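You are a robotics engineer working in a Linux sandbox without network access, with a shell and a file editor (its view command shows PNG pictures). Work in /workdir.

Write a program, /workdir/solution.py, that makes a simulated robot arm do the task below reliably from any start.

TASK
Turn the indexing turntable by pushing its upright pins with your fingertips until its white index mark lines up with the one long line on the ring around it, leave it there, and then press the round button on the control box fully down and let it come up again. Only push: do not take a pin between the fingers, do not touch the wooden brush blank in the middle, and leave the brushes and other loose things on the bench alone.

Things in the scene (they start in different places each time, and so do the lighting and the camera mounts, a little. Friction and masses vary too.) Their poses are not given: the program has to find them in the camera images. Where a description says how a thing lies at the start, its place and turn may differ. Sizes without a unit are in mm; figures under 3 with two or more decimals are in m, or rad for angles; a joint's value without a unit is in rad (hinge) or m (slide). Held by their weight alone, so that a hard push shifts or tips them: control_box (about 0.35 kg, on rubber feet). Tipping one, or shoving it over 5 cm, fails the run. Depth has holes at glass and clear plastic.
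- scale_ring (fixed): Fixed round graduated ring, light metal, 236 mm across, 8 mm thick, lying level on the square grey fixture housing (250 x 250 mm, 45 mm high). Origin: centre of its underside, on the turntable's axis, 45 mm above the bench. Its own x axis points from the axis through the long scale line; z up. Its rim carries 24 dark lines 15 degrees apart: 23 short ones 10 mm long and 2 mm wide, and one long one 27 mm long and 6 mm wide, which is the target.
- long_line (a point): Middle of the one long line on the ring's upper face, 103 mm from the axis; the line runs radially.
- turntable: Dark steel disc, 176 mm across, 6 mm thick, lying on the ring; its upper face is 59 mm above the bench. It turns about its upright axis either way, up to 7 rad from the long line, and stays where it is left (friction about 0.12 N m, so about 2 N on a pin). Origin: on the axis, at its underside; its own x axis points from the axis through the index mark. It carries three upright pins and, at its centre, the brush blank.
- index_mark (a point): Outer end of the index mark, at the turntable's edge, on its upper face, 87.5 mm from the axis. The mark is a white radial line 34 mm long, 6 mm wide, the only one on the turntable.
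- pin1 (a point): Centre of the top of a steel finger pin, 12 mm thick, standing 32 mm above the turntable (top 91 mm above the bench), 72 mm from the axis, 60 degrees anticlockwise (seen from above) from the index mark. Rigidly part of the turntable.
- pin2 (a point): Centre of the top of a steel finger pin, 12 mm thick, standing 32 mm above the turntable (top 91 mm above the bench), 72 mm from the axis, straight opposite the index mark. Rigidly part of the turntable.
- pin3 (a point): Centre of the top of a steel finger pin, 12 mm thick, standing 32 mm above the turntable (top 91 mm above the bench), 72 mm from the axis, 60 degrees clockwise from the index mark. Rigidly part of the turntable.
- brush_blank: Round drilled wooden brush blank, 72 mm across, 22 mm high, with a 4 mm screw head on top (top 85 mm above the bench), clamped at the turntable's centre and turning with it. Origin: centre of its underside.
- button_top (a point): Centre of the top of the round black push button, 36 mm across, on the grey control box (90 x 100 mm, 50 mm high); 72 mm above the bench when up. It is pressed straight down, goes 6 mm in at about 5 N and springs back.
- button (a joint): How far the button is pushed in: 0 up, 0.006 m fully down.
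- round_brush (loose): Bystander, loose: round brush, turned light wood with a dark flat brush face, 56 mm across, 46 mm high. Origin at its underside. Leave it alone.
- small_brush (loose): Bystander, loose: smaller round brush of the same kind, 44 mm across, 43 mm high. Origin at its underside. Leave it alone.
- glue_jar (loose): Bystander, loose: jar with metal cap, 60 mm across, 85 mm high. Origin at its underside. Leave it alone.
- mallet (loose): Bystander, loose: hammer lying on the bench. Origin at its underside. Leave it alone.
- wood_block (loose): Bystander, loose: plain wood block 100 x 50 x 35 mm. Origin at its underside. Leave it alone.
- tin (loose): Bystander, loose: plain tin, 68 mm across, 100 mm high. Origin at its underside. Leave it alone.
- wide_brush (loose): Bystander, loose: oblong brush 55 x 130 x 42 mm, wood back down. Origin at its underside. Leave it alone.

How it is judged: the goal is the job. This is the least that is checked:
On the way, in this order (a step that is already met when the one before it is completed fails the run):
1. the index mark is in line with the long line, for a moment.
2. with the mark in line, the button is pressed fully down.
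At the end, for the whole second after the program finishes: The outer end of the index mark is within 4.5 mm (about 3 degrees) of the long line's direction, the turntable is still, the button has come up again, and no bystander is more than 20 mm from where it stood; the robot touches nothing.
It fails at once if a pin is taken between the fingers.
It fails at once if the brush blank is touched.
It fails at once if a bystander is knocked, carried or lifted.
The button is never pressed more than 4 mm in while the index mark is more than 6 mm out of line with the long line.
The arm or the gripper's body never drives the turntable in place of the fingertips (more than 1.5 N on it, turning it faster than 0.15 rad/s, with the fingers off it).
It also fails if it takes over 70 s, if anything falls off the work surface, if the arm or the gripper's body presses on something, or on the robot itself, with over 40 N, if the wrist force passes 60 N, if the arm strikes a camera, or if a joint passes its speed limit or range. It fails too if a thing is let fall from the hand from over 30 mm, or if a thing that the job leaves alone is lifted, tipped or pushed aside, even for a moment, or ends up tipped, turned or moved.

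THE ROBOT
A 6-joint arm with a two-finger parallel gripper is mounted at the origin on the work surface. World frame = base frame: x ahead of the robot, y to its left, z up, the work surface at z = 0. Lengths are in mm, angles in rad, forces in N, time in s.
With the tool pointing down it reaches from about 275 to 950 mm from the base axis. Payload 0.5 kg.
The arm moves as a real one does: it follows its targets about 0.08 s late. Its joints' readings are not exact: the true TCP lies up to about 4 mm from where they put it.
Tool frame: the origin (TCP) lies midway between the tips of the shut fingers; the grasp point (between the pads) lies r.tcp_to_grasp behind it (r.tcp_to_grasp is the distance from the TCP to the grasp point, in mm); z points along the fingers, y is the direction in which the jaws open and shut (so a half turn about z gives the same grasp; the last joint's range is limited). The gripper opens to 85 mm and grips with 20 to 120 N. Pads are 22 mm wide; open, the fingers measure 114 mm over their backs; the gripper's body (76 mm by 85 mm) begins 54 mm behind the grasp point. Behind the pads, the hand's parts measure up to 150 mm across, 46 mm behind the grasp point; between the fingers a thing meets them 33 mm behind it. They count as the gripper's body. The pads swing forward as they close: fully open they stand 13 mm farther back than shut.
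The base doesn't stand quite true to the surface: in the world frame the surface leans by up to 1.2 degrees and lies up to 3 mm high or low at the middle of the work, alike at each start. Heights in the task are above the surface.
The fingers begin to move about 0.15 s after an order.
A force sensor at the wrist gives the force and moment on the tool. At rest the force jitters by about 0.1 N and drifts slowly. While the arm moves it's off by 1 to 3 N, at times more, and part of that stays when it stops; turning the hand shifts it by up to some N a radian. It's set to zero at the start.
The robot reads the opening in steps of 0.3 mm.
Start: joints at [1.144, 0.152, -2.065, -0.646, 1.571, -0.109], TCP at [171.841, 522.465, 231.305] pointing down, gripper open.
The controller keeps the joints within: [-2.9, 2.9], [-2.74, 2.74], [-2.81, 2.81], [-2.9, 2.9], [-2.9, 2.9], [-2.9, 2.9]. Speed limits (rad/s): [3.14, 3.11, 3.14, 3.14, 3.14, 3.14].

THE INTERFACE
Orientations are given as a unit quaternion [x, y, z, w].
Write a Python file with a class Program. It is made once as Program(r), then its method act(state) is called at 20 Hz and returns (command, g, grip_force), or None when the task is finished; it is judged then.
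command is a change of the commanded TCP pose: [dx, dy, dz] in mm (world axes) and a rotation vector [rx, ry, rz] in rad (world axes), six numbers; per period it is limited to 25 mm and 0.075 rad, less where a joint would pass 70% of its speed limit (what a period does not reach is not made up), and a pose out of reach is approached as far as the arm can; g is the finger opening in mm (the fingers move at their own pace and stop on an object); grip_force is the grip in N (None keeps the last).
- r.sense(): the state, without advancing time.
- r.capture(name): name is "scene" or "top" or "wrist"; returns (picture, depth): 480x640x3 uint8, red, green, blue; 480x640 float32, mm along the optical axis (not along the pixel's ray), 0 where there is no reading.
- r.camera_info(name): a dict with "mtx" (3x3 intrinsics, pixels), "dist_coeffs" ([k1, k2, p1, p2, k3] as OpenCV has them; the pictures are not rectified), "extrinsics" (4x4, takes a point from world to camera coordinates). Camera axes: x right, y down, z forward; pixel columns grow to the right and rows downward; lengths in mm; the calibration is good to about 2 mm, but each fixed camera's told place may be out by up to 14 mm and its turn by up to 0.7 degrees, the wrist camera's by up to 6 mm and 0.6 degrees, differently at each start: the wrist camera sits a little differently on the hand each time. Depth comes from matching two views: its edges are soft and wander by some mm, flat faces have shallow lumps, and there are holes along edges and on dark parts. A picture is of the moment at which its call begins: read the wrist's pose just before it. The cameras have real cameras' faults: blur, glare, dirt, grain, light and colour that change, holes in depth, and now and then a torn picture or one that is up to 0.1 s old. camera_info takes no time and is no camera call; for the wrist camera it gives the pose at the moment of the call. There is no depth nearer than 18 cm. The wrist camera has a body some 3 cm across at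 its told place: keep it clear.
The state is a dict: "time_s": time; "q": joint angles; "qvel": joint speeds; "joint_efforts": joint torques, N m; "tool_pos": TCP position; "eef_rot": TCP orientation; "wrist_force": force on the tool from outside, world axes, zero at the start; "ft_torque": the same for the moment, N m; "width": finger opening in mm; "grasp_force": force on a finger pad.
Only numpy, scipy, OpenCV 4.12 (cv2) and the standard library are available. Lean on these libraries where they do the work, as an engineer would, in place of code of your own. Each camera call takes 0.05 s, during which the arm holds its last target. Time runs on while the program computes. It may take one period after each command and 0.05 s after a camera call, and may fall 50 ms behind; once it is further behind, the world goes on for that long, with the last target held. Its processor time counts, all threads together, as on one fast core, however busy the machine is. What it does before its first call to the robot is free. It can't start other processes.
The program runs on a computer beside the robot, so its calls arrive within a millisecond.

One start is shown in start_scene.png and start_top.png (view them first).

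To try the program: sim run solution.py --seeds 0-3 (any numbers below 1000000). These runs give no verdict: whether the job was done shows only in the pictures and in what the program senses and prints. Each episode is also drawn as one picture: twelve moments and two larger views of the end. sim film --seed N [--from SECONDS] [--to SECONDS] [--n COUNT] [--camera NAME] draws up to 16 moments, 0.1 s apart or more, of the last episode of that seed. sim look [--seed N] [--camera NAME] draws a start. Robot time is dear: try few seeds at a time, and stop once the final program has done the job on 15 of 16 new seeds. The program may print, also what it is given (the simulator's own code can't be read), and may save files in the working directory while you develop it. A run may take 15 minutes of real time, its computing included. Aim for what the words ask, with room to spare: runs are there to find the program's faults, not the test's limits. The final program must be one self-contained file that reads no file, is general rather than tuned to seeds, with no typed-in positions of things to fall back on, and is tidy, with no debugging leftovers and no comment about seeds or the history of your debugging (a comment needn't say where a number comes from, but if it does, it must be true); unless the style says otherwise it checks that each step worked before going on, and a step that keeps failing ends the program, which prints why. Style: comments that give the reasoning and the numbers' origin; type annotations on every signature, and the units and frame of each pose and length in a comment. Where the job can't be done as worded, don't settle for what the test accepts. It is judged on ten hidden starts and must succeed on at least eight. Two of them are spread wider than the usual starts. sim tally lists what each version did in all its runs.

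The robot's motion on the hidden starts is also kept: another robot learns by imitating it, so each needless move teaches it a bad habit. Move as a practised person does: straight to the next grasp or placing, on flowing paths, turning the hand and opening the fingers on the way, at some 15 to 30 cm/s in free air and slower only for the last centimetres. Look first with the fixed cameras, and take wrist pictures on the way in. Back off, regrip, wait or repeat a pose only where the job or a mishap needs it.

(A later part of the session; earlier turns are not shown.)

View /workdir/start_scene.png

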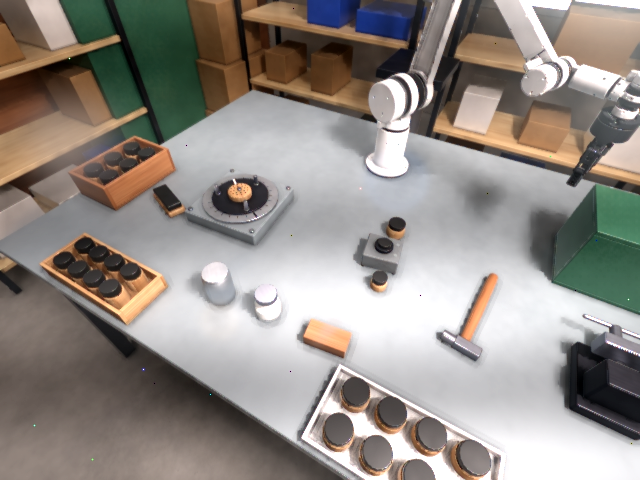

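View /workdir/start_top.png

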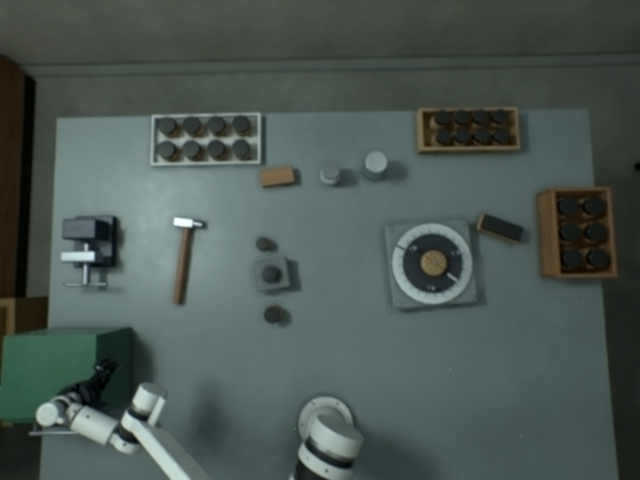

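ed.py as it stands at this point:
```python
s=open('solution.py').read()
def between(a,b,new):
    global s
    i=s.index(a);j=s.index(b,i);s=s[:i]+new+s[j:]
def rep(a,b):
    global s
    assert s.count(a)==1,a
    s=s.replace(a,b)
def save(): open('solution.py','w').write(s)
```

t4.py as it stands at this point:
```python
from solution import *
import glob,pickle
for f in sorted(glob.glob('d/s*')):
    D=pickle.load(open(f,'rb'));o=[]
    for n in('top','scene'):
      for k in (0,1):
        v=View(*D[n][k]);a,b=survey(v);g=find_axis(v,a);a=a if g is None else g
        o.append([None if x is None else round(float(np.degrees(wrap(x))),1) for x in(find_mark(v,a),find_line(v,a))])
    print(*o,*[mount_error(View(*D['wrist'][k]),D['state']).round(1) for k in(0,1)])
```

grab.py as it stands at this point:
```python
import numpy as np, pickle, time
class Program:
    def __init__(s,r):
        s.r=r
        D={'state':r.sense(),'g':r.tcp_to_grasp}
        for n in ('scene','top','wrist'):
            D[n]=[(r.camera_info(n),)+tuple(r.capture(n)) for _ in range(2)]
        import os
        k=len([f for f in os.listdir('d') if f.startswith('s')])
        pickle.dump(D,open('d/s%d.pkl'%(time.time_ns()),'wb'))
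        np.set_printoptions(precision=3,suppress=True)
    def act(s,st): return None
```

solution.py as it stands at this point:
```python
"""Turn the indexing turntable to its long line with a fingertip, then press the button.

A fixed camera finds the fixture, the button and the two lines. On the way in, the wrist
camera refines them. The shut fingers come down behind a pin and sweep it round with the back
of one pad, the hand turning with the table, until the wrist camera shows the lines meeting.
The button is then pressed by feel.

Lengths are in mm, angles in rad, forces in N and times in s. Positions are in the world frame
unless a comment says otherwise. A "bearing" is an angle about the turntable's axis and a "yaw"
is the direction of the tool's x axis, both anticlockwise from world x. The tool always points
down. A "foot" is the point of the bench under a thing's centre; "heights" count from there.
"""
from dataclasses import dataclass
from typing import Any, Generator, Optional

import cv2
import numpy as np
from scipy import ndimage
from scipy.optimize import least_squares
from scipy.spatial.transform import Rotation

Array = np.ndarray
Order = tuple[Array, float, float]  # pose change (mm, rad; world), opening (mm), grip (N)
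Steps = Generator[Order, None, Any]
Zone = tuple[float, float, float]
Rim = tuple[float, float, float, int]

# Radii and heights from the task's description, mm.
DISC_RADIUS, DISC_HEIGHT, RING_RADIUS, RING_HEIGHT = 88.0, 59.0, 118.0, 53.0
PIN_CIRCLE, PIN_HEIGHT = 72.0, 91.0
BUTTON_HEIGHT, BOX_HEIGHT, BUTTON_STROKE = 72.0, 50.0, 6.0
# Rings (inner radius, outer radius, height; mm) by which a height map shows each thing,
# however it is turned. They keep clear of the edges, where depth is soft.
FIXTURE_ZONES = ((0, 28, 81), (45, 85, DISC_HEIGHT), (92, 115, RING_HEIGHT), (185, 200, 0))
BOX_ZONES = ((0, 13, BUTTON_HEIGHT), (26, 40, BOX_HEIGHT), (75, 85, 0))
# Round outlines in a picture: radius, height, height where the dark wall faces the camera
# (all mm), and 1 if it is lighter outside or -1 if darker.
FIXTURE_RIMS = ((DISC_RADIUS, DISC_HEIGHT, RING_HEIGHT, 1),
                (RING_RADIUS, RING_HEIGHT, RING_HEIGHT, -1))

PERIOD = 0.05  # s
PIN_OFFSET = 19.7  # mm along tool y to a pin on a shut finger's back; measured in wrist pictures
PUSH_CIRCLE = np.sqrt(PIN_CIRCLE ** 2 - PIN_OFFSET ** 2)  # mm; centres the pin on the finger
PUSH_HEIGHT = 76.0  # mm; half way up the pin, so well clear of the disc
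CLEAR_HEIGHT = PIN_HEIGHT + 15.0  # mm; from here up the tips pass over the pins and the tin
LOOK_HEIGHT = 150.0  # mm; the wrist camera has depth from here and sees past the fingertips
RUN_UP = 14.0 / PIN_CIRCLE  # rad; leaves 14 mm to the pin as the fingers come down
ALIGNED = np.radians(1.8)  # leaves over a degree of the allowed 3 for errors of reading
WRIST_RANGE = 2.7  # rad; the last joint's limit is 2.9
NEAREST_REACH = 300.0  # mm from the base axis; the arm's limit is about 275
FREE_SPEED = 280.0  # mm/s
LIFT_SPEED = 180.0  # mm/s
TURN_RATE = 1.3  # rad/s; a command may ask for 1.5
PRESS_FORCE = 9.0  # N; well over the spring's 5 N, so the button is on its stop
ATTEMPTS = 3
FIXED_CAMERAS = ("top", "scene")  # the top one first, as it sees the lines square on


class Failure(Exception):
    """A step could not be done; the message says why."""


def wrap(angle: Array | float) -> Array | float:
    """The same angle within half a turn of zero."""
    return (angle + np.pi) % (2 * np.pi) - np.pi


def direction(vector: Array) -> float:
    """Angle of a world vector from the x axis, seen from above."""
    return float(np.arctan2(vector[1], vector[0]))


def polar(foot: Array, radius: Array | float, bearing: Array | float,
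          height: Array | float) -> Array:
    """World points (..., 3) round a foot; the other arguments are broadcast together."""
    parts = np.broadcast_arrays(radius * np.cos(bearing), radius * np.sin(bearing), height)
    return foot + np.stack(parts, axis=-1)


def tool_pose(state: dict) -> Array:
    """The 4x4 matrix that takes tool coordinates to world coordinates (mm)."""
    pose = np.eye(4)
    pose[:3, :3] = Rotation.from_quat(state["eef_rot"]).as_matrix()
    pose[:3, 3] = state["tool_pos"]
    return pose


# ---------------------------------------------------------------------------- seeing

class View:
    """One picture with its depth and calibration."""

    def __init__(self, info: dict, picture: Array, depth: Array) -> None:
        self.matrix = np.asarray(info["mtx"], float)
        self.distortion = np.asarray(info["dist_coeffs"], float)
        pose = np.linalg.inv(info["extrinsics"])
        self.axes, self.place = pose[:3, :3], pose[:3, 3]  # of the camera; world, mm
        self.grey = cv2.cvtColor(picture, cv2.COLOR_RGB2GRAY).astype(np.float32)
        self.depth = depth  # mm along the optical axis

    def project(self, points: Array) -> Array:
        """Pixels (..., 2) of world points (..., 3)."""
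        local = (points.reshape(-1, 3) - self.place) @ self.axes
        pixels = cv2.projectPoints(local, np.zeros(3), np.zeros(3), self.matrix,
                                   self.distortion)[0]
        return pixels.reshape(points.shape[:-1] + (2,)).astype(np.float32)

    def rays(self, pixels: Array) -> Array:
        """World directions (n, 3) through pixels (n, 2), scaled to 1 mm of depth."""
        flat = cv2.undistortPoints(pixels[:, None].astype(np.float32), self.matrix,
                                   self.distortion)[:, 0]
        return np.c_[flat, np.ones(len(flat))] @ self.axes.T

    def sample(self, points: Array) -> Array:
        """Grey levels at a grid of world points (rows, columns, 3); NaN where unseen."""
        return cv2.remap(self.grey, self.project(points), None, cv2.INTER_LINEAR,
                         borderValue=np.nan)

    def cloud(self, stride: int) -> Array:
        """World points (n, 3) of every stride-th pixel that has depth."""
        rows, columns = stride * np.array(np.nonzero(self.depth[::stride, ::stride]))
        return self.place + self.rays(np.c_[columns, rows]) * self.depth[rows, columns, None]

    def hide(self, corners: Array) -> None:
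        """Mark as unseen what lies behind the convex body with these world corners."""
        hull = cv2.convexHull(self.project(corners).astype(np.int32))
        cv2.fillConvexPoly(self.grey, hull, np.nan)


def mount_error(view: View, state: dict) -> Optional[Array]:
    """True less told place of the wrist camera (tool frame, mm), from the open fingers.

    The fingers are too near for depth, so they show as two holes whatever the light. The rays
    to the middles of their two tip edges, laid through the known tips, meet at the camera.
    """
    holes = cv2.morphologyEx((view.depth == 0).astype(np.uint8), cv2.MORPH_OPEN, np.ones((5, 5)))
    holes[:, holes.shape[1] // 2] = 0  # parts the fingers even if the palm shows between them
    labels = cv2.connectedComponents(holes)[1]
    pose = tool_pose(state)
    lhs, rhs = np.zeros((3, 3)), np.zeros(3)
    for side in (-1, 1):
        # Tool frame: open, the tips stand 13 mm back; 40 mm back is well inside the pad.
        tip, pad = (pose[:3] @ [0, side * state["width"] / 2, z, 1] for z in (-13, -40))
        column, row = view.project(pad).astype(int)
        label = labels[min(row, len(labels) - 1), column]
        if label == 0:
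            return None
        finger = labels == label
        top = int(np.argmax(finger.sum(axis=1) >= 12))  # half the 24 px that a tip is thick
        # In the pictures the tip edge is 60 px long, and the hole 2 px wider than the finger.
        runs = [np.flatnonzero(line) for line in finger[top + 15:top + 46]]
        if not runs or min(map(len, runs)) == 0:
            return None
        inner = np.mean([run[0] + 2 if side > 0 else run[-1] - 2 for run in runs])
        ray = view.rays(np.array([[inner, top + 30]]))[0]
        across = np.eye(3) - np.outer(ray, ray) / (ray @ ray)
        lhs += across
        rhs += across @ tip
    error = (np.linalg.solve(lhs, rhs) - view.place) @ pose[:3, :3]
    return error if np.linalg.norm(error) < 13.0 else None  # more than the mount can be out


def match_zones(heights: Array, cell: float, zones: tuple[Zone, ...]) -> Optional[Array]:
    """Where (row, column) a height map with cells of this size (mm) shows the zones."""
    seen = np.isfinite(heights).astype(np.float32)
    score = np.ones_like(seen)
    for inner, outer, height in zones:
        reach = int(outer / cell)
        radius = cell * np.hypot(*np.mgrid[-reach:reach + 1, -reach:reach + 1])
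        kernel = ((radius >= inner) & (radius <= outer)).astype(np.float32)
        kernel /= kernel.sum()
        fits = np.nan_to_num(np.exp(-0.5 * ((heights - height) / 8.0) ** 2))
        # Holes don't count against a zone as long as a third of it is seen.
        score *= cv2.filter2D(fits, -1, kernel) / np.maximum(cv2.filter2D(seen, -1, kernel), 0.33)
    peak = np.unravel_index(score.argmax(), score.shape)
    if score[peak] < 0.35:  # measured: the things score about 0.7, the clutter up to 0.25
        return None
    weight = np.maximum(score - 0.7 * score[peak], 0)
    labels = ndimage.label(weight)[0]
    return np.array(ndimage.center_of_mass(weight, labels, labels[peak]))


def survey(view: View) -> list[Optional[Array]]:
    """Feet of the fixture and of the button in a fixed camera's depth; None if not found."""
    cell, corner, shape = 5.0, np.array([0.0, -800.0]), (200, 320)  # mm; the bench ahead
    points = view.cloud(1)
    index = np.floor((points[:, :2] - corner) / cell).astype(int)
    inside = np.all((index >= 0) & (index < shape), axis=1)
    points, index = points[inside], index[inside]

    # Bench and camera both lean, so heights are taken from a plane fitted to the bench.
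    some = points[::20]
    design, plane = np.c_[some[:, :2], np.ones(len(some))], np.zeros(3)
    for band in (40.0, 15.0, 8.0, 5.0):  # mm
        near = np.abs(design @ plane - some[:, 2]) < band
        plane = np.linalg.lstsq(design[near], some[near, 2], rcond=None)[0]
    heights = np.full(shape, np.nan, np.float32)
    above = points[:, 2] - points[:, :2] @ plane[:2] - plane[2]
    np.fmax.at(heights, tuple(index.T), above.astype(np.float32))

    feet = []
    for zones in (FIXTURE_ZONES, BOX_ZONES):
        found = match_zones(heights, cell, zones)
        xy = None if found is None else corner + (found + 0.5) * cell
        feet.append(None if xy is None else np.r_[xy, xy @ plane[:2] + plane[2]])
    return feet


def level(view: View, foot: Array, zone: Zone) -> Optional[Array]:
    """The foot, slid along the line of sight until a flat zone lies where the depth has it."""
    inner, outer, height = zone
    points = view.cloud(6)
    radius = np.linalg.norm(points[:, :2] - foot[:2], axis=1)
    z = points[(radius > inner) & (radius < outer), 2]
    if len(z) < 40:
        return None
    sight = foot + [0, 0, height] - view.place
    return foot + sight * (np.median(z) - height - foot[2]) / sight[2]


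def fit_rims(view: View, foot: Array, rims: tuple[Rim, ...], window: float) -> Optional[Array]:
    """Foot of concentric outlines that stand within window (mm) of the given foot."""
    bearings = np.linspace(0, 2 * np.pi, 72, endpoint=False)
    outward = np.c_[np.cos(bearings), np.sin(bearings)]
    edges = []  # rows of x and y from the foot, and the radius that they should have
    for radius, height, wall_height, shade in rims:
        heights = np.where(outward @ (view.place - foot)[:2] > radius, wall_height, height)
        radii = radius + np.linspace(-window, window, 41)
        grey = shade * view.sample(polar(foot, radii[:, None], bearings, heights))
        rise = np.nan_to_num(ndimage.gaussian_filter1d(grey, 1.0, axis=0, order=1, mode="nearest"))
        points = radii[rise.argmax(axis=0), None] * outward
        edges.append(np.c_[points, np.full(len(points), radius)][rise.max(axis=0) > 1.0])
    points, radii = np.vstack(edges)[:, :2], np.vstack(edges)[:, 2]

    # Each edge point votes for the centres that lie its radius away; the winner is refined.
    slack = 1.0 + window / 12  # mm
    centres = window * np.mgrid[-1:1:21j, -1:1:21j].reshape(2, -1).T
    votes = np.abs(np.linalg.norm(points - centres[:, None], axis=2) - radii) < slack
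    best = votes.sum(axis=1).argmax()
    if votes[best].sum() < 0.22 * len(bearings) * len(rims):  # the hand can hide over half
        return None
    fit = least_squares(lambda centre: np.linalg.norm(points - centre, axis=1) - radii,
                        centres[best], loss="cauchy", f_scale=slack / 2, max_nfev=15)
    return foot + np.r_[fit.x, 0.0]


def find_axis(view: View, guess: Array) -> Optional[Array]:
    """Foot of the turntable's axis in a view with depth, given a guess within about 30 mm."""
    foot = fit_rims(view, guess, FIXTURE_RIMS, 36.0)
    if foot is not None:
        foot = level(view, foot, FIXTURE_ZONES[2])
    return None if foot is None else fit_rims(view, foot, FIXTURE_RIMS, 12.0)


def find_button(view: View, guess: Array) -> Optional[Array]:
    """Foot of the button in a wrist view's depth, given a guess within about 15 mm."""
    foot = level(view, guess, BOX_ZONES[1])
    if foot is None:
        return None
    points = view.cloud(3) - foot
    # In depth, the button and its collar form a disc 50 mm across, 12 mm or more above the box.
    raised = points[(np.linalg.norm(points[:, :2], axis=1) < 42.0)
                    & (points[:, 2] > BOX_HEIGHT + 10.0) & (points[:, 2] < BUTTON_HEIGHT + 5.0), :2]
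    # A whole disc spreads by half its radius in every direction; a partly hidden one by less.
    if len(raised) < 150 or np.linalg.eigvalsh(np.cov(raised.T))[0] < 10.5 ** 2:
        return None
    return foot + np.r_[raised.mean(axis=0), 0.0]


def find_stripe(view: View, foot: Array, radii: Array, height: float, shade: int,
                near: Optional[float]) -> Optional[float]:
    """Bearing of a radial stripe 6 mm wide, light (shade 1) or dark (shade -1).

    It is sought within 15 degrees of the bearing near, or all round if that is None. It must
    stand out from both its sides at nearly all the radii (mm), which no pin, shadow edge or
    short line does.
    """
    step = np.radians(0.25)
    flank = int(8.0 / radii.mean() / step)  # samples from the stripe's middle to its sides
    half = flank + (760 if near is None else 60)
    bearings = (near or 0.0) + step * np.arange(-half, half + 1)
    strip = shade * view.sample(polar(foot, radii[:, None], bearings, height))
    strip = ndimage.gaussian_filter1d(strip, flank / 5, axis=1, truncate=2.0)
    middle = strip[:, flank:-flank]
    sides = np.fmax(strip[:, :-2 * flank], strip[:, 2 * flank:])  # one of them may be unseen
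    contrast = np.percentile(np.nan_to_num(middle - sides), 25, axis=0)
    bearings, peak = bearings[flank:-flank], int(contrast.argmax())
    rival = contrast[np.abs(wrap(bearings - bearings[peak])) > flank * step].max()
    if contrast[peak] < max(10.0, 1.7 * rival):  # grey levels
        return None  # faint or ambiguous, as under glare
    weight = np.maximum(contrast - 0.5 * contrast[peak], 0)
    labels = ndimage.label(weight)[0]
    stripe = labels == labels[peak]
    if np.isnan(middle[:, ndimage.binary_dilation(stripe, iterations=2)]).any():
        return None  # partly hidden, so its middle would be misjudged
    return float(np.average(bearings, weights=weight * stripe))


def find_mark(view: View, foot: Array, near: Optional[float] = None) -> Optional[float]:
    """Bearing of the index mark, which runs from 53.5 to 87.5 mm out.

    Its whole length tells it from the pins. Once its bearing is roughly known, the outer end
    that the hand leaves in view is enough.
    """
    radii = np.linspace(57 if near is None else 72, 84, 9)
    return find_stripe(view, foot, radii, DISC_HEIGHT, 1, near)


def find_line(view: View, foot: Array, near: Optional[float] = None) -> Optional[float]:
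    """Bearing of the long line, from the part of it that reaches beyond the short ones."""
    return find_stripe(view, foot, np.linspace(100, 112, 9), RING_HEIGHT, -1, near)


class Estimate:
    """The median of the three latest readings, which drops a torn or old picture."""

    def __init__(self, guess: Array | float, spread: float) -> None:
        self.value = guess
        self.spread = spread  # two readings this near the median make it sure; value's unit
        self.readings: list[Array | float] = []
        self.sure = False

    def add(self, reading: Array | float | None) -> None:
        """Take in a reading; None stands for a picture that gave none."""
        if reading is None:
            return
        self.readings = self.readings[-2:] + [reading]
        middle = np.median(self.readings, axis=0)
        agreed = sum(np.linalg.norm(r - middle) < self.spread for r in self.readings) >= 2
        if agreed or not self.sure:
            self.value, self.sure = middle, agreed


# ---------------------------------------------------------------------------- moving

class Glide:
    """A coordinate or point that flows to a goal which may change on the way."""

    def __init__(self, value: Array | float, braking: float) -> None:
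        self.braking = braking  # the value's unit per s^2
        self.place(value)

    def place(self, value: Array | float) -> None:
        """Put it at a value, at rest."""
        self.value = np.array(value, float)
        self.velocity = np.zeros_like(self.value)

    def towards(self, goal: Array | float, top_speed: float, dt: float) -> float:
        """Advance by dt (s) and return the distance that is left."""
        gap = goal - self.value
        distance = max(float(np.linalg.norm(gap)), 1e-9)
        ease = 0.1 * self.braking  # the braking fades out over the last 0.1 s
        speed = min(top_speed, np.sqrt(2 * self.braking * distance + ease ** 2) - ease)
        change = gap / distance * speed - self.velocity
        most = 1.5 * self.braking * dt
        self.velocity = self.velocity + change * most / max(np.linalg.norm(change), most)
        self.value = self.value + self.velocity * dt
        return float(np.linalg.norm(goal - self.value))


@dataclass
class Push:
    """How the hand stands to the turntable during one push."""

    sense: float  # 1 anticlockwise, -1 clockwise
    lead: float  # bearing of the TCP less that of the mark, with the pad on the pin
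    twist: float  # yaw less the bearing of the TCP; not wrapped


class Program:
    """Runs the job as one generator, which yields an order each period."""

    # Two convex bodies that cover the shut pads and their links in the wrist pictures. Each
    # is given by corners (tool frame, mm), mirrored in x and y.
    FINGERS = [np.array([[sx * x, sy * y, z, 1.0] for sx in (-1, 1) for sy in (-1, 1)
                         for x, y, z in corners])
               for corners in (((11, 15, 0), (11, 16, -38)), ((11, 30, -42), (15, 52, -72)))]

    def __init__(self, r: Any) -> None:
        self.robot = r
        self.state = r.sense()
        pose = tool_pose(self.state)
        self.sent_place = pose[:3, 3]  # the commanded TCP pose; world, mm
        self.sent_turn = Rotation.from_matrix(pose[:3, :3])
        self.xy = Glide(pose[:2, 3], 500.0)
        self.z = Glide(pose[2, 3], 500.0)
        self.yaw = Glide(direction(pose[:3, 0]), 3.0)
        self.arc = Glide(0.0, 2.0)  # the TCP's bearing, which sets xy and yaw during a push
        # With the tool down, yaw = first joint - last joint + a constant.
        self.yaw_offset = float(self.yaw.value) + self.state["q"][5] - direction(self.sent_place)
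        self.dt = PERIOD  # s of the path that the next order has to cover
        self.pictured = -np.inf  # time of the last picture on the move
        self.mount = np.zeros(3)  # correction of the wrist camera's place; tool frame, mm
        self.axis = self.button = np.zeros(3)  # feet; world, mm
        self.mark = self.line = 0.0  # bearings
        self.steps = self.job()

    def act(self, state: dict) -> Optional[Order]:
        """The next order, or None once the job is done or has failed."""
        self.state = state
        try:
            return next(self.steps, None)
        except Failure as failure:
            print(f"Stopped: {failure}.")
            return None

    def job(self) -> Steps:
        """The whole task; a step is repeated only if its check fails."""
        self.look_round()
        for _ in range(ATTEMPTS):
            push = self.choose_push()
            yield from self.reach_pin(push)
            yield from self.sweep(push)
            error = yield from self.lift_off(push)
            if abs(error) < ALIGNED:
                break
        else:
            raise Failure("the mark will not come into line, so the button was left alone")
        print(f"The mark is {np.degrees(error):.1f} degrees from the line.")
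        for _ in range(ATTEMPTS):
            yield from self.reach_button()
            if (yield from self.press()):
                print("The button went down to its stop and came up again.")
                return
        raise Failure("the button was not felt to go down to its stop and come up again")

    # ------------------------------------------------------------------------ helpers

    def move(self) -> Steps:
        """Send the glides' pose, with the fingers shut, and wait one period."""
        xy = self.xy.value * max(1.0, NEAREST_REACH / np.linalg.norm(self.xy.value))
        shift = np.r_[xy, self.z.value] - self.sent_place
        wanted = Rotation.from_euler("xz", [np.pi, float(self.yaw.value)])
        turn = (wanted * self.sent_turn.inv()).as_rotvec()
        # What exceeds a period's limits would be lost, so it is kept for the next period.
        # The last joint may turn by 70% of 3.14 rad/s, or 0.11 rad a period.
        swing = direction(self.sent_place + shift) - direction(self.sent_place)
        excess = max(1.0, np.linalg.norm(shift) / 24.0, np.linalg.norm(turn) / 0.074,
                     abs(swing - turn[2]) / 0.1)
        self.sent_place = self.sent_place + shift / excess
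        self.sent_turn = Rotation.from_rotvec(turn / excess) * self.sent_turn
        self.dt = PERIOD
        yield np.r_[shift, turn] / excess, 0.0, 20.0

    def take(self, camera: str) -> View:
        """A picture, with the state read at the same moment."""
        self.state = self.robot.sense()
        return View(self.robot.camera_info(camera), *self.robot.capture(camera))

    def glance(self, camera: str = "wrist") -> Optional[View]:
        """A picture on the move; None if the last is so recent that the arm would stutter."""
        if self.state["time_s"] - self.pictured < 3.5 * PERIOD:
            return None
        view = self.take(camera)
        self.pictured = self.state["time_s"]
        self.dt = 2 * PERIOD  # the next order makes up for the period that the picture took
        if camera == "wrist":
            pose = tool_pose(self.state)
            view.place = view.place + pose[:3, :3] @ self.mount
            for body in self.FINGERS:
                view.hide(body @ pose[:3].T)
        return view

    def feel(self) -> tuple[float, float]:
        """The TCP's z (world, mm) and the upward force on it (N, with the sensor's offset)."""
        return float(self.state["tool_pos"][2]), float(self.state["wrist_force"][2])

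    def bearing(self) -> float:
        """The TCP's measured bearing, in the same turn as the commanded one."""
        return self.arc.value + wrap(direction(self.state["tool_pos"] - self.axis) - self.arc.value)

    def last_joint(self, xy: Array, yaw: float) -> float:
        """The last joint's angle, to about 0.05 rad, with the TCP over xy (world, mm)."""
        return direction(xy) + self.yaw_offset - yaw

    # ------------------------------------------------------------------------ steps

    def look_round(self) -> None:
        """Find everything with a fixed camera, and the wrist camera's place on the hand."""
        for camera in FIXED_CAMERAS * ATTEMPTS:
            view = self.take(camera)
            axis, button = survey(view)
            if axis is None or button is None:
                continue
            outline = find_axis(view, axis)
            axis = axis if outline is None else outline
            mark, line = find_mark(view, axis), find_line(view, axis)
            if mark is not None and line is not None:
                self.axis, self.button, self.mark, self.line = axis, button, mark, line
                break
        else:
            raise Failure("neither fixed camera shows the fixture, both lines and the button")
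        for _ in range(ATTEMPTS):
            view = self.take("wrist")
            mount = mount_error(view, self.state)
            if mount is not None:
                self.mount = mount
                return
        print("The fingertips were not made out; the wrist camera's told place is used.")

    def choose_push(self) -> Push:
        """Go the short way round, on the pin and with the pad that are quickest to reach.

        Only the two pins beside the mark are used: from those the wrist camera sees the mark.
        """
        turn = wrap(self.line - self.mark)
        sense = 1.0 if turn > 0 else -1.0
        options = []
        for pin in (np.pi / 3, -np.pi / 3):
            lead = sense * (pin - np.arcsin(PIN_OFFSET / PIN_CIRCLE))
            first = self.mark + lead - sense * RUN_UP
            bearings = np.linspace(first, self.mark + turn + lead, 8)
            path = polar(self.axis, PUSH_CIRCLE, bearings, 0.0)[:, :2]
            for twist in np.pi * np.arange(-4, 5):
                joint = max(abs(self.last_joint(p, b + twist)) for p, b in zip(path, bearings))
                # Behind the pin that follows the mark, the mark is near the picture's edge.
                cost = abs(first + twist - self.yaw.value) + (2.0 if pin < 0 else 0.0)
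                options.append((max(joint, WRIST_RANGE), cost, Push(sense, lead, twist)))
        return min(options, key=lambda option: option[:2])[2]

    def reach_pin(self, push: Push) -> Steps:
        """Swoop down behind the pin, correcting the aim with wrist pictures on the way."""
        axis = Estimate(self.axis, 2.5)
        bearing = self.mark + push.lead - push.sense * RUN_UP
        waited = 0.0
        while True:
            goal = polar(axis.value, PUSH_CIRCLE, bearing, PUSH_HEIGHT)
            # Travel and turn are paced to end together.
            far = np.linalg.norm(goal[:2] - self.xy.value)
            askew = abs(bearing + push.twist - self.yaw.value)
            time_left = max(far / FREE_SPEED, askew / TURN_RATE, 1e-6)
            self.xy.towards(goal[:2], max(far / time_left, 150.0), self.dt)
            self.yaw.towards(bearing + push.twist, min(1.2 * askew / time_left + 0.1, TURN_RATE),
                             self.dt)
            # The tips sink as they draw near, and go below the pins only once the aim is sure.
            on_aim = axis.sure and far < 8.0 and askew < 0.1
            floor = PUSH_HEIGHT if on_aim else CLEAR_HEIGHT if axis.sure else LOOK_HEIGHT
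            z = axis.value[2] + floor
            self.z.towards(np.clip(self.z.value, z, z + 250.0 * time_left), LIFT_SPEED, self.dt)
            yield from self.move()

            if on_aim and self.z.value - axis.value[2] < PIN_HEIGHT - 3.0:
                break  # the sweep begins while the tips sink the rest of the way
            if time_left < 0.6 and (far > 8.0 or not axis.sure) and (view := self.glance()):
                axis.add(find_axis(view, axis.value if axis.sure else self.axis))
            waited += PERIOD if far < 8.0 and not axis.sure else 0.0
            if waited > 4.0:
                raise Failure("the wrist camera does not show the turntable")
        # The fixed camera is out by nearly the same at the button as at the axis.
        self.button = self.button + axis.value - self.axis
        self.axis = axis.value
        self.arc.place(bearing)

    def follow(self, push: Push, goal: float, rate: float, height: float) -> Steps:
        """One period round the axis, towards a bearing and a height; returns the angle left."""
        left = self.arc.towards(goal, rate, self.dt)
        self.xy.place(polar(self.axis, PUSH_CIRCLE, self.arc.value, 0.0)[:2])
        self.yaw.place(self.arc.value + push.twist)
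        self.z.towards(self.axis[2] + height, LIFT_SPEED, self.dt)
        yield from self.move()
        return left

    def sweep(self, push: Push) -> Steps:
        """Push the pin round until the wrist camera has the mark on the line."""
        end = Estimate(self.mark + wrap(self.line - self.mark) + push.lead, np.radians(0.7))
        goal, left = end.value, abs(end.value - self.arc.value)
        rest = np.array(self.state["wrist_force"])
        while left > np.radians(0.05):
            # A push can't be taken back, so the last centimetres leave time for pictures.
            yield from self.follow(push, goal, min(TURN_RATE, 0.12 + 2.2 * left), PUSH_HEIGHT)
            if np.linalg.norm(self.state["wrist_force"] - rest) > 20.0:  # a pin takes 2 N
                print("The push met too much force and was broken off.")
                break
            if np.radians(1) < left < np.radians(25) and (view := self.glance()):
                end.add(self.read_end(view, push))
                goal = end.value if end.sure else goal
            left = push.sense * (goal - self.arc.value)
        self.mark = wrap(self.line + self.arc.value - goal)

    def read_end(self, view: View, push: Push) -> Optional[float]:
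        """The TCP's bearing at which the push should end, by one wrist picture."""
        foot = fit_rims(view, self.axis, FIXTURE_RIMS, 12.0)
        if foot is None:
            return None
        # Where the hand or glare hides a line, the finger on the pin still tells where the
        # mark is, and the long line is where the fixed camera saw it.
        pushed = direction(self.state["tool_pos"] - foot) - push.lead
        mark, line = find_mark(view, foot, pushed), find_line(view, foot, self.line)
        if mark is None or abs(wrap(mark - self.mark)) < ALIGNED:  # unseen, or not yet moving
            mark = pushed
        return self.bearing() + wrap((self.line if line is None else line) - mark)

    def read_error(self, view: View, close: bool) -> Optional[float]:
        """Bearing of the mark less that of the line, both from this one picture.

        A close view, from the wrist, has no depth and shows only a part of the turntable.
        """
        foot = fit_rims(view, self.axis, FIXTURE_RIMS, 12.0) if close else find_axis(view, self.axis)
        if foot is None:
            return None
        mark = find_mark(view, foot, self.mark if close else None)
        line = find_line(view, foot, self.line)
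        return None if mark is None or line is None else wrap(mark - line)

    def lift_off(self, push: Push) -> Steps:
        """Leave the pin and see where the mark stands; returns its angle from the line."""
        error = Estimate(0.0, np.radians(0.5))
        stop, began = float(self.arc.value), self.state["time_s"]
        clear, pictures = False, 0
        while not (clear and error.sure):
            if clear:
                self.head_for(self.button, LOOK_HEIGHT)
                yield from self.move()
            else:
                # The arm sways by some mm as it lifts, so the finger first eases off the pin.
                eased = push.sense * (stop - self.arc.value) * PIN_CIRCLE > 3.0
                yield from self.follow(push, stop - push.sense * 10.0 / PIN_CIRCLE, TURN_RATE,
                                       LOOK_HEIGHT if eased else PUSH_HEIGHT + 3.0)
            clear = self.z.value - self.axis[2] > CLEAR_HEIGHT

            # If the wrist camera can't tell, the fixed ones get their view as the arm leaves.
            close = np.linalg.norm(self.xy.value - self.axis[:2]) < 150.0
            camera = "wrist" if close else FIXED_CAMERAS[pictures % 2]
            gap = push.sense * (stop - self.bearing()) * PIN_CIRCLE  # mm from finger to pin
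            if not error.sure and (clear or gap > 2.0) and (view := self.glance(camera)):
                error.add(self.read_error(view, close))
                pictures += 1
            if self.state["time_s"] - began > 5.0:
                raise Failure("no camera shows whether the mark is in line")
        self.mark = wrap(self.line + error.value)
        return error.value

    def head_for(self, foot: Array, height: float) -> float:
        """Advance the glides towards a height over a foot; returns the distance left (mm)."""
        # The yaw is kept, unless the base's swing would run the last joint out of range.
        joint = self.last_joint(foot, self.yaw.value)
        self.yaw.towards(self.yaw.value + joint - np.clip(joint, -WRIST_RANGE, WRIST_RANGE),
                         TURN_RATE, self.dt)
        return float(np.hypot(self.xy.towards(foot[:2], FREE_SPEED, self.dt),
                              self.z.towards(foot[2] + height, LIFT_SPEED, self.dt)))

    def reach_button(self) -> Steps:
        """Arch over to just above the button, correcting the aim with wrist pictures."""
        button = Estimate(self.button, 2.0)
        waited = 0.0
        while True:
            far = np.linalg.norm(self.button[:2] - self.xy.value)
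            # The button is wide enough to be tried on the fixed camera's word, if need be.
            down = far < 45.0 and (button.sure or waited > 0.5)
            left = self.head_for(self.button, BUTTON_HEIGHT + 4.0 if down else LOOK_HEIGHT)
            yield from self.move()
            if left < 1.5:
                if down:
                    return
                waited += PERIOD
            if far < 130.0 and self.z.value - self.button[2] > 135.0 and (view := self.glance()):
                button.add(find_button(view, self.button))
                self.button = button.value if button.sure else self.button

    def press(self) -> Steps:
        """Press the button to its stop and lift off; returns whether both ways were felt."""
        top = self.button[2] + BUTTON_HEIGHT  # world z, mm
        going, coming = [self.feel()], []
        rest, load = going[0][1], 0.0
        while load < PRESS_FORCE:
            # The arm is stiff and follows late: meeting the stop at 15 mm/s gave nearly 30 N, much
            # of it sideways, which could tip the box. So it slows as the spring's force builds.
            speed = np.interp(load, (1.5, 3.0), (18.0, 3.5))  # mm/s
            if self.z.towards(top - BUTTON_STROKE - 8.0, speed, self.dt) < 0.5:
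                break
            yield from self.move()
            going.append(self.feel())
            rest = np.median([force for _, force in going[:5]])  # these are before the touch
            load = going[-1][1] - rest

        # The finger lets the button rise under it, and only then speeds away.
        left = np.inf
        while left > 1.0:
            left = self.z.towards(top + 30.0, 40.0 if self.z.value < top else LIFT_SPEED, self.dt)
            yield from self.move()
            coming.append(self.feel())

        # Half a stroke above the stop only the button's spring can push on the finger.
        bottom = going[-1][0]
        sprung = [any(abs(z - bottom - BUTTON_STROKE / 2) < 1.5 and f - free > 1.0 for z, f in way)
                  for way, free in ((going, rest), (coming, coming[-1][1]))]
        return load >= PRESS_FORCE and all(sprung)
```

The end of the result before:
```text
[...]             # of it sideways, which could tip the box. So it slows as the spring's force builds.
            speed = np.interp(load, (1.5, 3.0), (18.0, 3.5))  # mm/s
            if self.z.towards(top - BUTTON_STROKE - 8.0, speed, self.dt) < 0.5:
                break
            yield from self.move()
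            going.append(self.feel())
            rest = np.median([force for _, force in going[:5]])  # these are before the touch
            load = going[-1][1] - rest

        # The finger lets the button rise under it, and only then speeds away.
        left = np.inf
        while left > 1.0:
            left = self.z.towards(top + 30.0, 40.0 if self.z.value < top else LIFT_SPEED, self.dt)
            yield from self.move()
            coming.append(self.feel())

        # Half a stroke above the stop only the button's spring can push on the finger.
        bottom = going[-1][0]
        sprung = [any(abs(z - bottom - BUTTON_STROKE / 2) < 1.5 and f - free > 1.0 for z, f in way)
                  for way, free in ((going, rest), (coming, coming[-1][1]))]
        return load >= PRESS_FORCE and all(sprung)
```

```bash
cd /workdir; cat > e7.py <<'E'
from ed import *
between("        goal, left = end.value, abs(","    def read_end",'''        touch = self.arc.value + push.sense * RUN_UP
        rest = np.array(self.state["wrist_force"])
        while (left := push.sense * (end.value - self.arc.value)) > np.radians(0.05):
            # The pin is met at half speed, so as not to knock it. A push can't be taken back,
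            # so its last centimetres are slow enough for pictures.
            met = push.sense * (self.arc.value - touch) > 0
            rate = min(TURN_RATE if met else TURN_RATE / 2, 0.12 + 2.2 * left)  # rad/s
            yield from self.follow(push, end.value, rate, PUSH_HEIGHT)
            if np.linalg.norm(self.state["wrist_force"] - rest) > 20.0:  # a pin takes 2 N
                print("The push met too much force and was broken off.")
                break
            if np.radians(1) < left < np.radians(28) and (view := self.glance()):
                end.add(self.read_end(view, push))
        self.mark = wrap(self.line + self.arc.value - end.value)

''')
rep('''        agreed = sum(np.linalg.norm(r - middle) < self.spread for r in self.readings) >= 2
        if agreed or not self.sure:
            self.value, self.sure = middle, agreed
''','''        if sum(np.linalg.norm(r - middle) < self.spread for r in self.readings) >= 2:
            self.value, self.sure = middle, True
''')
rep('''    """The median of the three latest readings, which drops a torn or old picture."""''','''    """A guess, replaced by the median of the three latest readings whenever two of them agree.

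    That way one torn or old picture does no harm.
    """''')
rep("# two readings this near the median make it sure; value's unit","# readings this near the median agree; in the value's unit")
rep("axis.value if axis.sure else self.axis","axis.value")
rep("button.value if button.sure else self.button","button.value")
rep('''            # The arm is stiff and follows late: meeting the stop at 15 mm/s gave nearly 30 N, much
            # of it sideways, which could tip the box. So it slows as the spring's force builds.
''','''            # The arm is stiff and follows late, so meeting the stop fast could shove or tip the
            # box. It slows as the spring's force builds.
''')
rep("Only the two pins beside the mark are used: from those the wrist camera sees the mark.","Only the two pins beside the mark are used, which keeps the wrist camera near the mark.\n        The last joint must stay in range for the whole push.")
rep("# Behind the pin that follows the mark, the mark is near the picture's edge.","# From the pin that follows the mark, the mark may be out of view until the hand\n                # lifts, so the other pin is worth 2 rad more of turning the hand.")
rep('''        foot = fit_rims(view, self.axis, FIXTURE_RIMS, 12.0) if close else find_axis(view, self.axis)
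''','''        foot = fit_rims(view, self.axis, 12.0) if close else find_axis(view, self.axis)
''')
import ed
ed.s=ed.s.replace(", FIXTURE_RIMS, ",", ")
rep("rims: tuple[Rim, ...], ","")
rep("Rim = tuple[float, float, float, int]\n","")
rep("shade in rims:","shade in FIXTURE_RIMS:")
rep("len(rims):  # the hand can hide over half","len(edges):  # the hand can hide over half")
rep('"""Foot of concentric outlines that stand within window (mm) of the given foot."""','"""Foot of the axis, from the disc\'s and ring\'s outlines, sought within window (mm)."""')
rep("Zone = tuple[float, float, float]","Zone = tuple[float, float, float]  # a flat ring: inner radius, outer radius, height (mm)")
rep("angle, to about 0.05 rad, with","approximate angle with")
rep("A close view, from the wrist, has no depth and shows","A close view, from the wrist, may lack depth and shows")
rep("# Rings (inner radius, outer radius, height; mm) by which a height map shows each thing,\n# however it is turned. They keep clear of the edges, where depth is soft.","# Zones by which a height map shows each thing, however it is turned. They keep clear of the\n# edges, where depth is soft.")
save()
E
python3 e7.py; awk 'length>100' solution.py; python3 t4.py | head -2; sim run solution.py --seeds 100-107
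```

```text
[45.1, -121.1] [45.2, -121.1] [44.8, -120.7] [44.9, -120.6] [ 4.  -3.5  3.5] [ 2.9 -3.5  4.3]
[-144.4, -47.4] [-144.4, -47.4] [-143.9, -47.8] [-143.8, -47.7] [2.7 3.  3.2] [3.  2.9 2.9]
seed 100: ran (13.11 s, 0.11 s of it while the program computed)
  peaks (forces smoothed over 0.04 s; joint_speed as a share of its limit): {'wrist_N': 11.38, 'joint_speed': 0.37}
  printed:
    The mark is 0.3 degrees from the line.
    The button went down to its stop and came up again.
seed 101: ran (11.84 s, 0.09 s of it while the program computed)
  peaks (forces smoothed over 0.04 s; joint_speed as a share of its limit): {'wrist_N': 10.19, 'joint_speed': 0.34}
  printed:
    The mark is 0.3 degrees from the line.
    The button went down to its stop and came up again.
seed 102: ran (12.84 s, 0.09 s of it while the program computed)
  peaks (forces smoothed over 0.04 s; joint_speed as a share of its limit): {'wrist_N': 10.53, 'joint_speed': 0.38}
  printed:
    The mark is 0.2 degrees from the line.
    The button went down to its stop and came up again.
seed 103: ran (12.67 s, 0.07 s of it while the program computed)
  peaks (forces smoothed over 0.04 s; joint_speed as a share of its limit): {'wrist_N': 10.28, 'joint_speed': 0.36}
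  printed:
    The mark is 0.2 degrees from the line.
    The button went down to its stop and came up again.
seed 104: ran (12.27 s, 0.07 s of it while the program computed)
  peaks (forces smoothed over 0.04 s; joint_speed as a share of its limit): {'wrist_N': 11.24, 'joint_speed': 0.38}
  printed:
    The mark is -0.9 degrees from the line.
    The button went down to its stop and came up again.
seed 105: ran (12.02 s, 0.07 s of it while the program computed)
  peaks (forces smoothed over 0.04 s; joint_speed as a share of its limit): {'wrist_N': 11.21, 'joint_speed': 0.42}
  printed:
    The fingertips were not made out; the wrist camera's told place is used.
    The mark is 0.0 degrees from the line.
    The button went down to its stop and came up again.
seed 106: ran (11.97 s, 0.07 s of it while the program computed)
  peaks (forces smoothed over 0.04 s; joint_speed as a share of its limit): {'wrist_N': 11.31, 'joint_speed': 0.45}
  printed:
    The mark is 1.1 degrees from the line.
    The button went down to its stop and came up again.
seed 107: ran (11.08 s, 0.08 s of it while the program computed)
  peaks (forces smoothed over 0.04 s; joint_speed as a share of its limit): {'wrist_N': 10.47, 'joint_speed': 0.45}
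  printed:
    The mark is 0.6 degrees from the line.
    The button went down to its stop and came up again.
seed 100 drawn, picture: /workdir/pics/film_34_100.png
seed 101 drawn, picture: /workdir/pics/film_34_101.png
seed 102 drawn, picture: /workdir/pics/film_34_102.png
seed 103 drawn, picture: /workdir/pics/film_34_103.png
seed 104 drawn, picture: /workdir/pics/film_34_104.png
seed 105 drawn, picture: /workdir/pics/film_34_105.png
seed 106 drawn, picture: /workdir/pics/film_34_106.png
seed 107 drawn, picture: /workdir/pics/film_34_107.png
8 run
```

```bash
cd /workdir; sim run grab.py --seeds 105 >/dev/null; cat > t6.py <<'E'
import solution as S,glob,pickle,cv2,numpy as np
exec(open('solution.py').read().replace("    return error if np","    print(error)\n    return error if np").replace("        if label == 0:","        print(row,column,label)\n        if label == 0:").replace("        if not runs","        print('top',top)\n        if not runs"),S.__dict__)
D=pickle.load(open(sorted(glob.glob('d/s*'))[-1],'rb'))
for k in(0,1):print(S.mount_error(S.View(*D['wrist'][k]),D['state']))
_,p,d=D['wrist'][0];cv2.imwrite('m2.png',np.hstack([p[...,::-1],np.dstack([(d==0)*255]*3).astype('uint8')]))
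E
python3 t6.py; cat > ends.py <<'E'
import cv2,sys,numpy as np
R=[]
for f in sys.argv[1:]:
    im=cv2.imread(f);R.append(cv2.resize(im[800:990,740:1060],None,fx=2.5,fy=2.5,interpolation=cv2.INTER_CUBIC))
cv2.imwrite('m.png',np.vstack([np.hstack(R[i:i+2]) for i in range(0,len(R),2)]))
E
python3 ends.py pics/film_34_*
```

View /workdir/m2.png

View /workdir/m.png

```text
408 186 3
top 328
408 508 0
None
408 186 4
top 329
408 508 0
None
```

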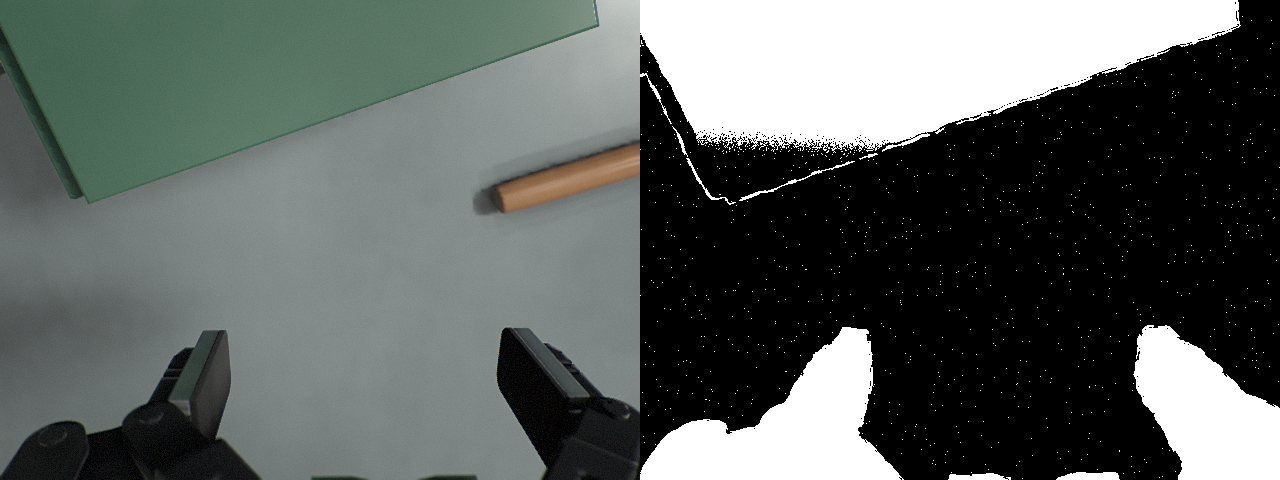

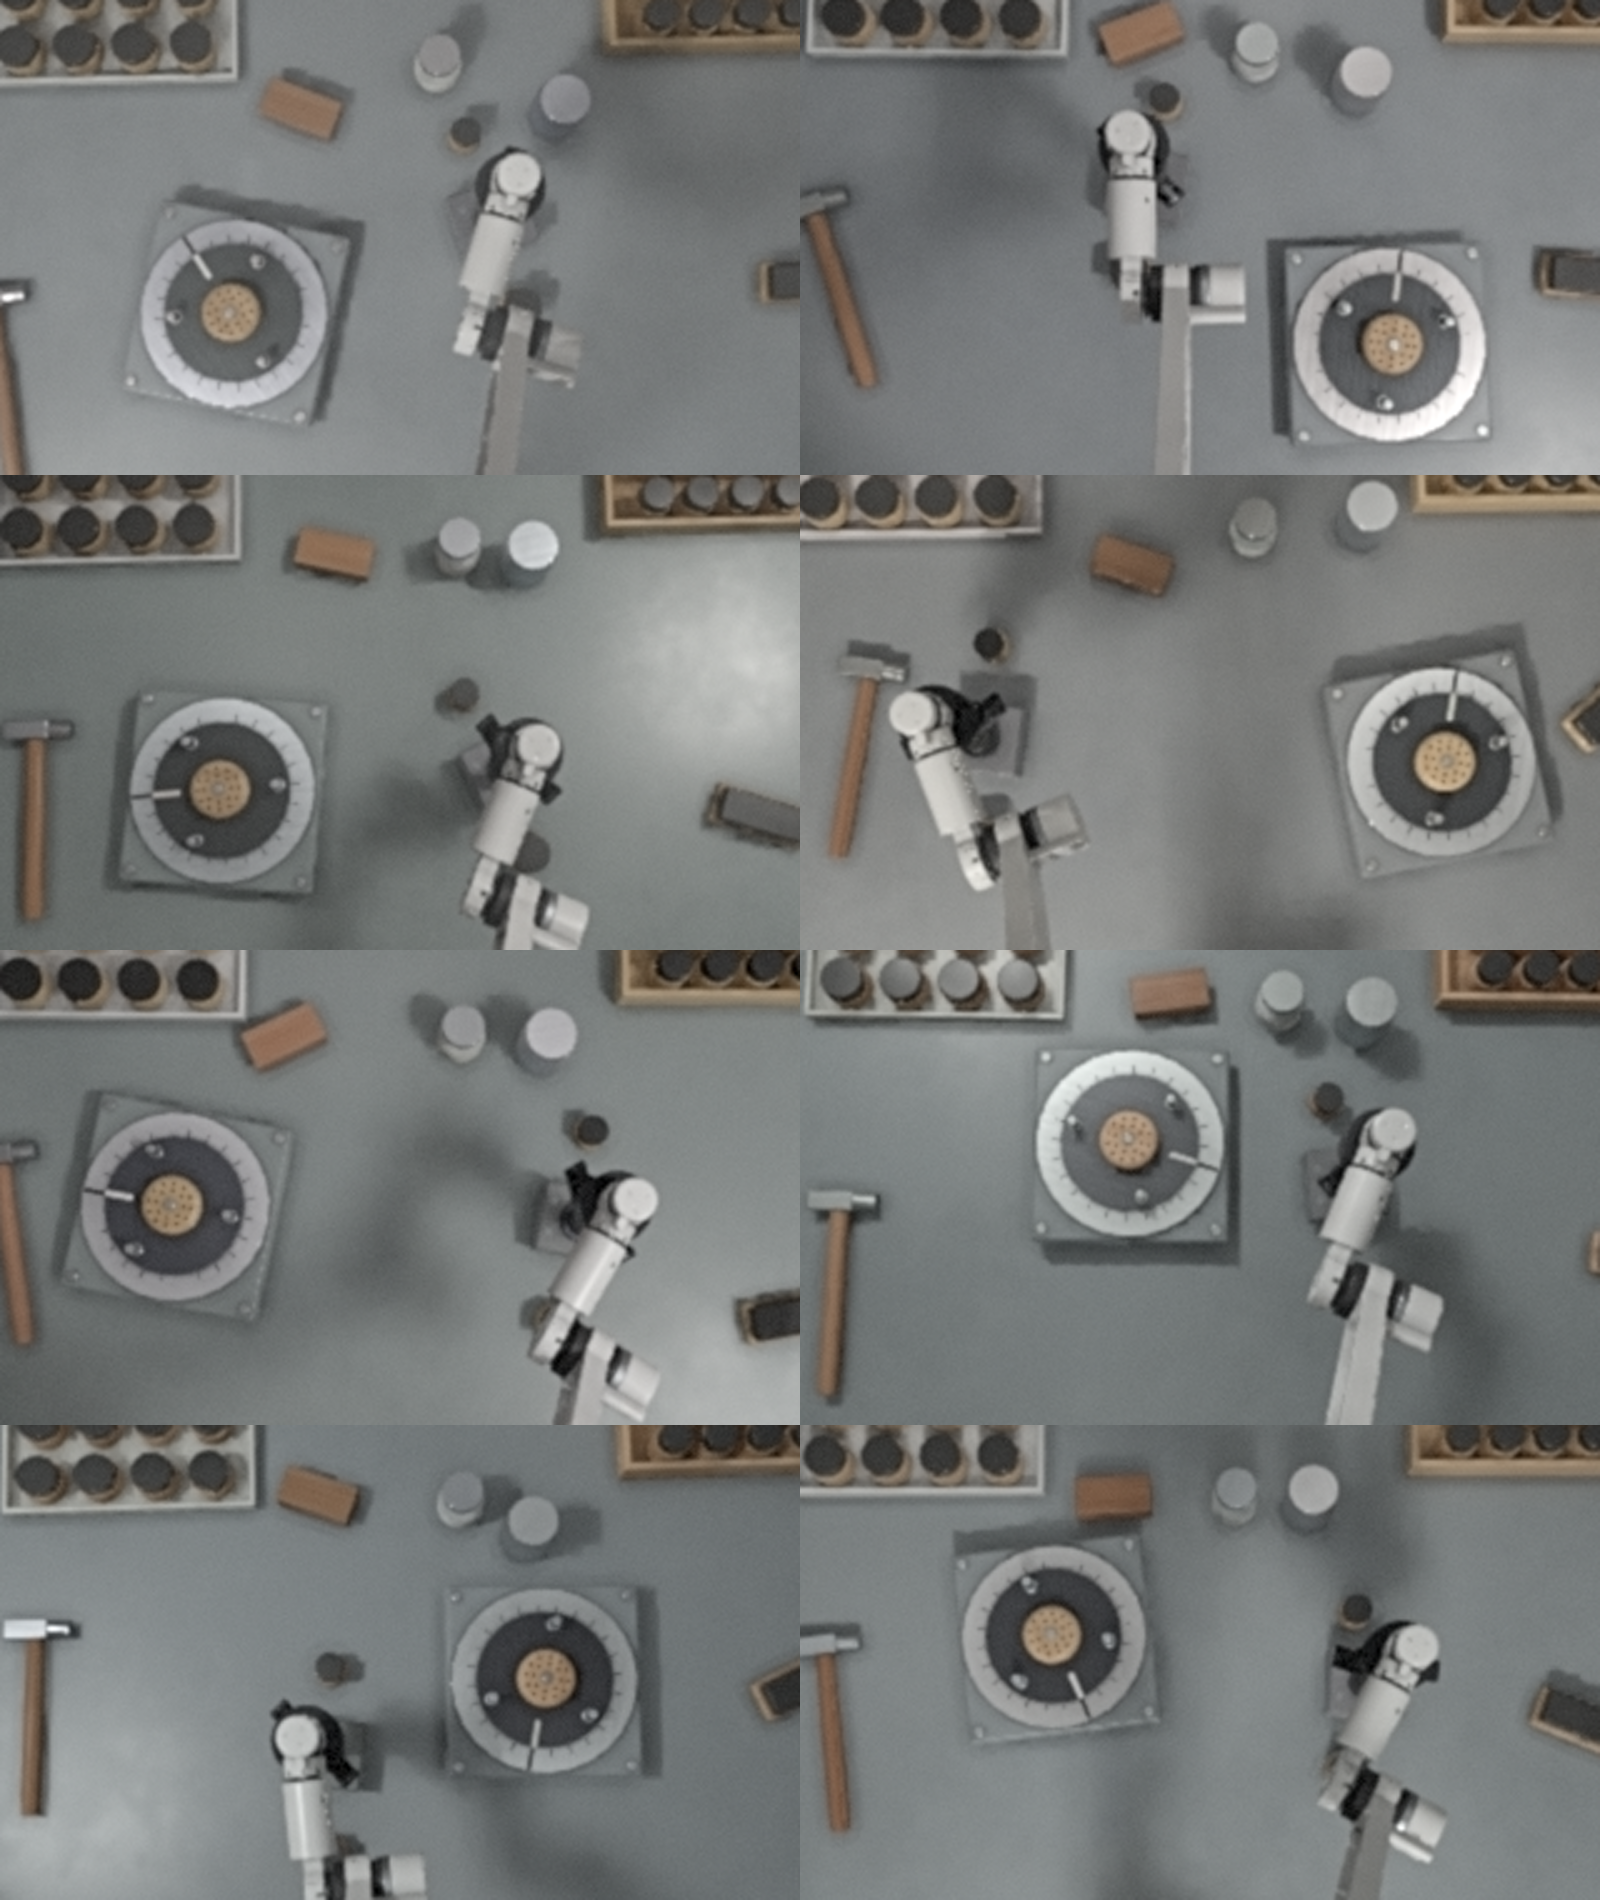

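```bash
cd /workdir; cat > e8.py <<'E'
from ed import *
between("        label = labels[min(row","        top = int(",'''        nearby = labels[row - 30:row + 30, column - 30:column + 30]  # 30 px are about 9 mm here
        if not nearby.any():
            return None
        finger = labels == np.bincount(nearby[nearby > 0]).argmax()
''')
save()
E
python3 e8.py; python3 t4.py | sed 's/.*\] \(\[[^],]*\] \[[^],]*\]\)$/\1/' && sim run solution.py --seeds 200-207 | grep -v -e drawn -e printed
```

```text
[ 4.  -3.5  3.5] [ 2.9 -3.5  4.3]
[2.7 3.  3.2] [3.  2.9 2.9]
[ 5.5 -2.1  0.6] [ 4.9 -2.2  1.1]
[-0.3 -1.5 -2.6] [-0.5 -1.2 -2. ]
[-3.8 -2.9 -0.5] [-3.9 -2.8 -0.3]
[ 0.  -1.8  4.3] [ 0.4 -1.4  3.6]
[0.9 0.2 3.4] [0.7 0.4 2.9]
[ 0.5 -3.   5.8] [ 0.3 -3.1  6.1]
[ 0.2 -3.5  3.7] [-0.  -3.3  4. ]
[2.1 0.6 3. ] [2.1 1.1 3.3]
[ 4.7 -2.8  1.8] [ 5.2 -3.   1. ]
[ 4.9  2.7 -1.1] [ 4.1  2.4 -0.1]
[-2.3 -0.6  6. ] [-1.6 -0.9  4.8]
[ 0.6 -4.4  4.5] [ 0.1 -4.4  5.3]
[-0.4 -6.4  2.7] [-0.1 -6.3  2.4]
seed 200: ran (10.13 s, 0.08 s of it while the program computed)
  peaks (forces smoothed over 0.04 s; joint_speed as a share of its limit): {'wrist_N': 10.46, 'joint_speed': 0.45}
    The mark is -0.6 degrees from the line.
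    The button went down to its stop and came up again.
seed 201: ran (10.58 s, 0.08 s of it while the program computed)
  peaks (forces smoothed over 0.04 s; joint_speed as a share of its limit): {'wrist_N': 10.12, 'joint_speed': 0.43}
    The mark is 0.0 degrees from the line.
    The button went down to its stop and came up again.
seed 202: ran (11.53 s, 0.08 s of it while the program computed)
  peaks (forces smoothed over 0.04 s; joint_speed as a share of its limit): {'wrist_N': 10.31, 'joint_speed': 0.38}
    The mark is 0.9 degrees from the line.
    The button went down to its stop and came up again.
seed 203: ran (11.43 s, 0.08 s of it while the program computed)
  peaks (forces smoothed over 0.04 s; joint_speed as a share of its limit): {'wrist_N': 10.86, 'joint_speed': 0.37}
    The mark is -0.2 degrees from the line.
    The button went down to its stop and came up again.
seed 204: ran (11.47 s, 0.07 s of it while the program computed)
  peaks (forces smoothed over 0.04 s; joint_speed as a share of its limit): {'wrist_N': 11.89, 'joint_speed': 0.44}
    The mark is -0.5 degrees from the line.
    The button went down to its stop and came up again.
seed 205: ran (11.3 s, 0.1 s of it while the program computed)
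  peaks (forces smoothed over 0.04 s; joint_speed as a share of its limit): {'wrist_N': 10.14, 'joint_speed': 0.36}
    The mark is -0.5 degrees from the line.
    The button went down to its stop and came up again.
seed 206: ran (11.58 s, 0.08 s of it while the program computed)
  peaks (forces smoothed over 0.04 s; joint_speed as a share of its limit): {'wrist_N': 11.53, 'joint_speed': 0.53}
    The mark is 0.3 degrees from the line.
    The button went down to its stop and came up again.
seed 207: ran (13.22 s, 0.07 s of it while the program computed)
  peaks (forces smoothed over 0.04 s; joint_speed as a share of its limit): {'wrist_N': 11.52, 'joint_speed': 0.38}
    The mark is -0.2 degrees from the line.
    The button went down to its stop and came up again.
8 run
```

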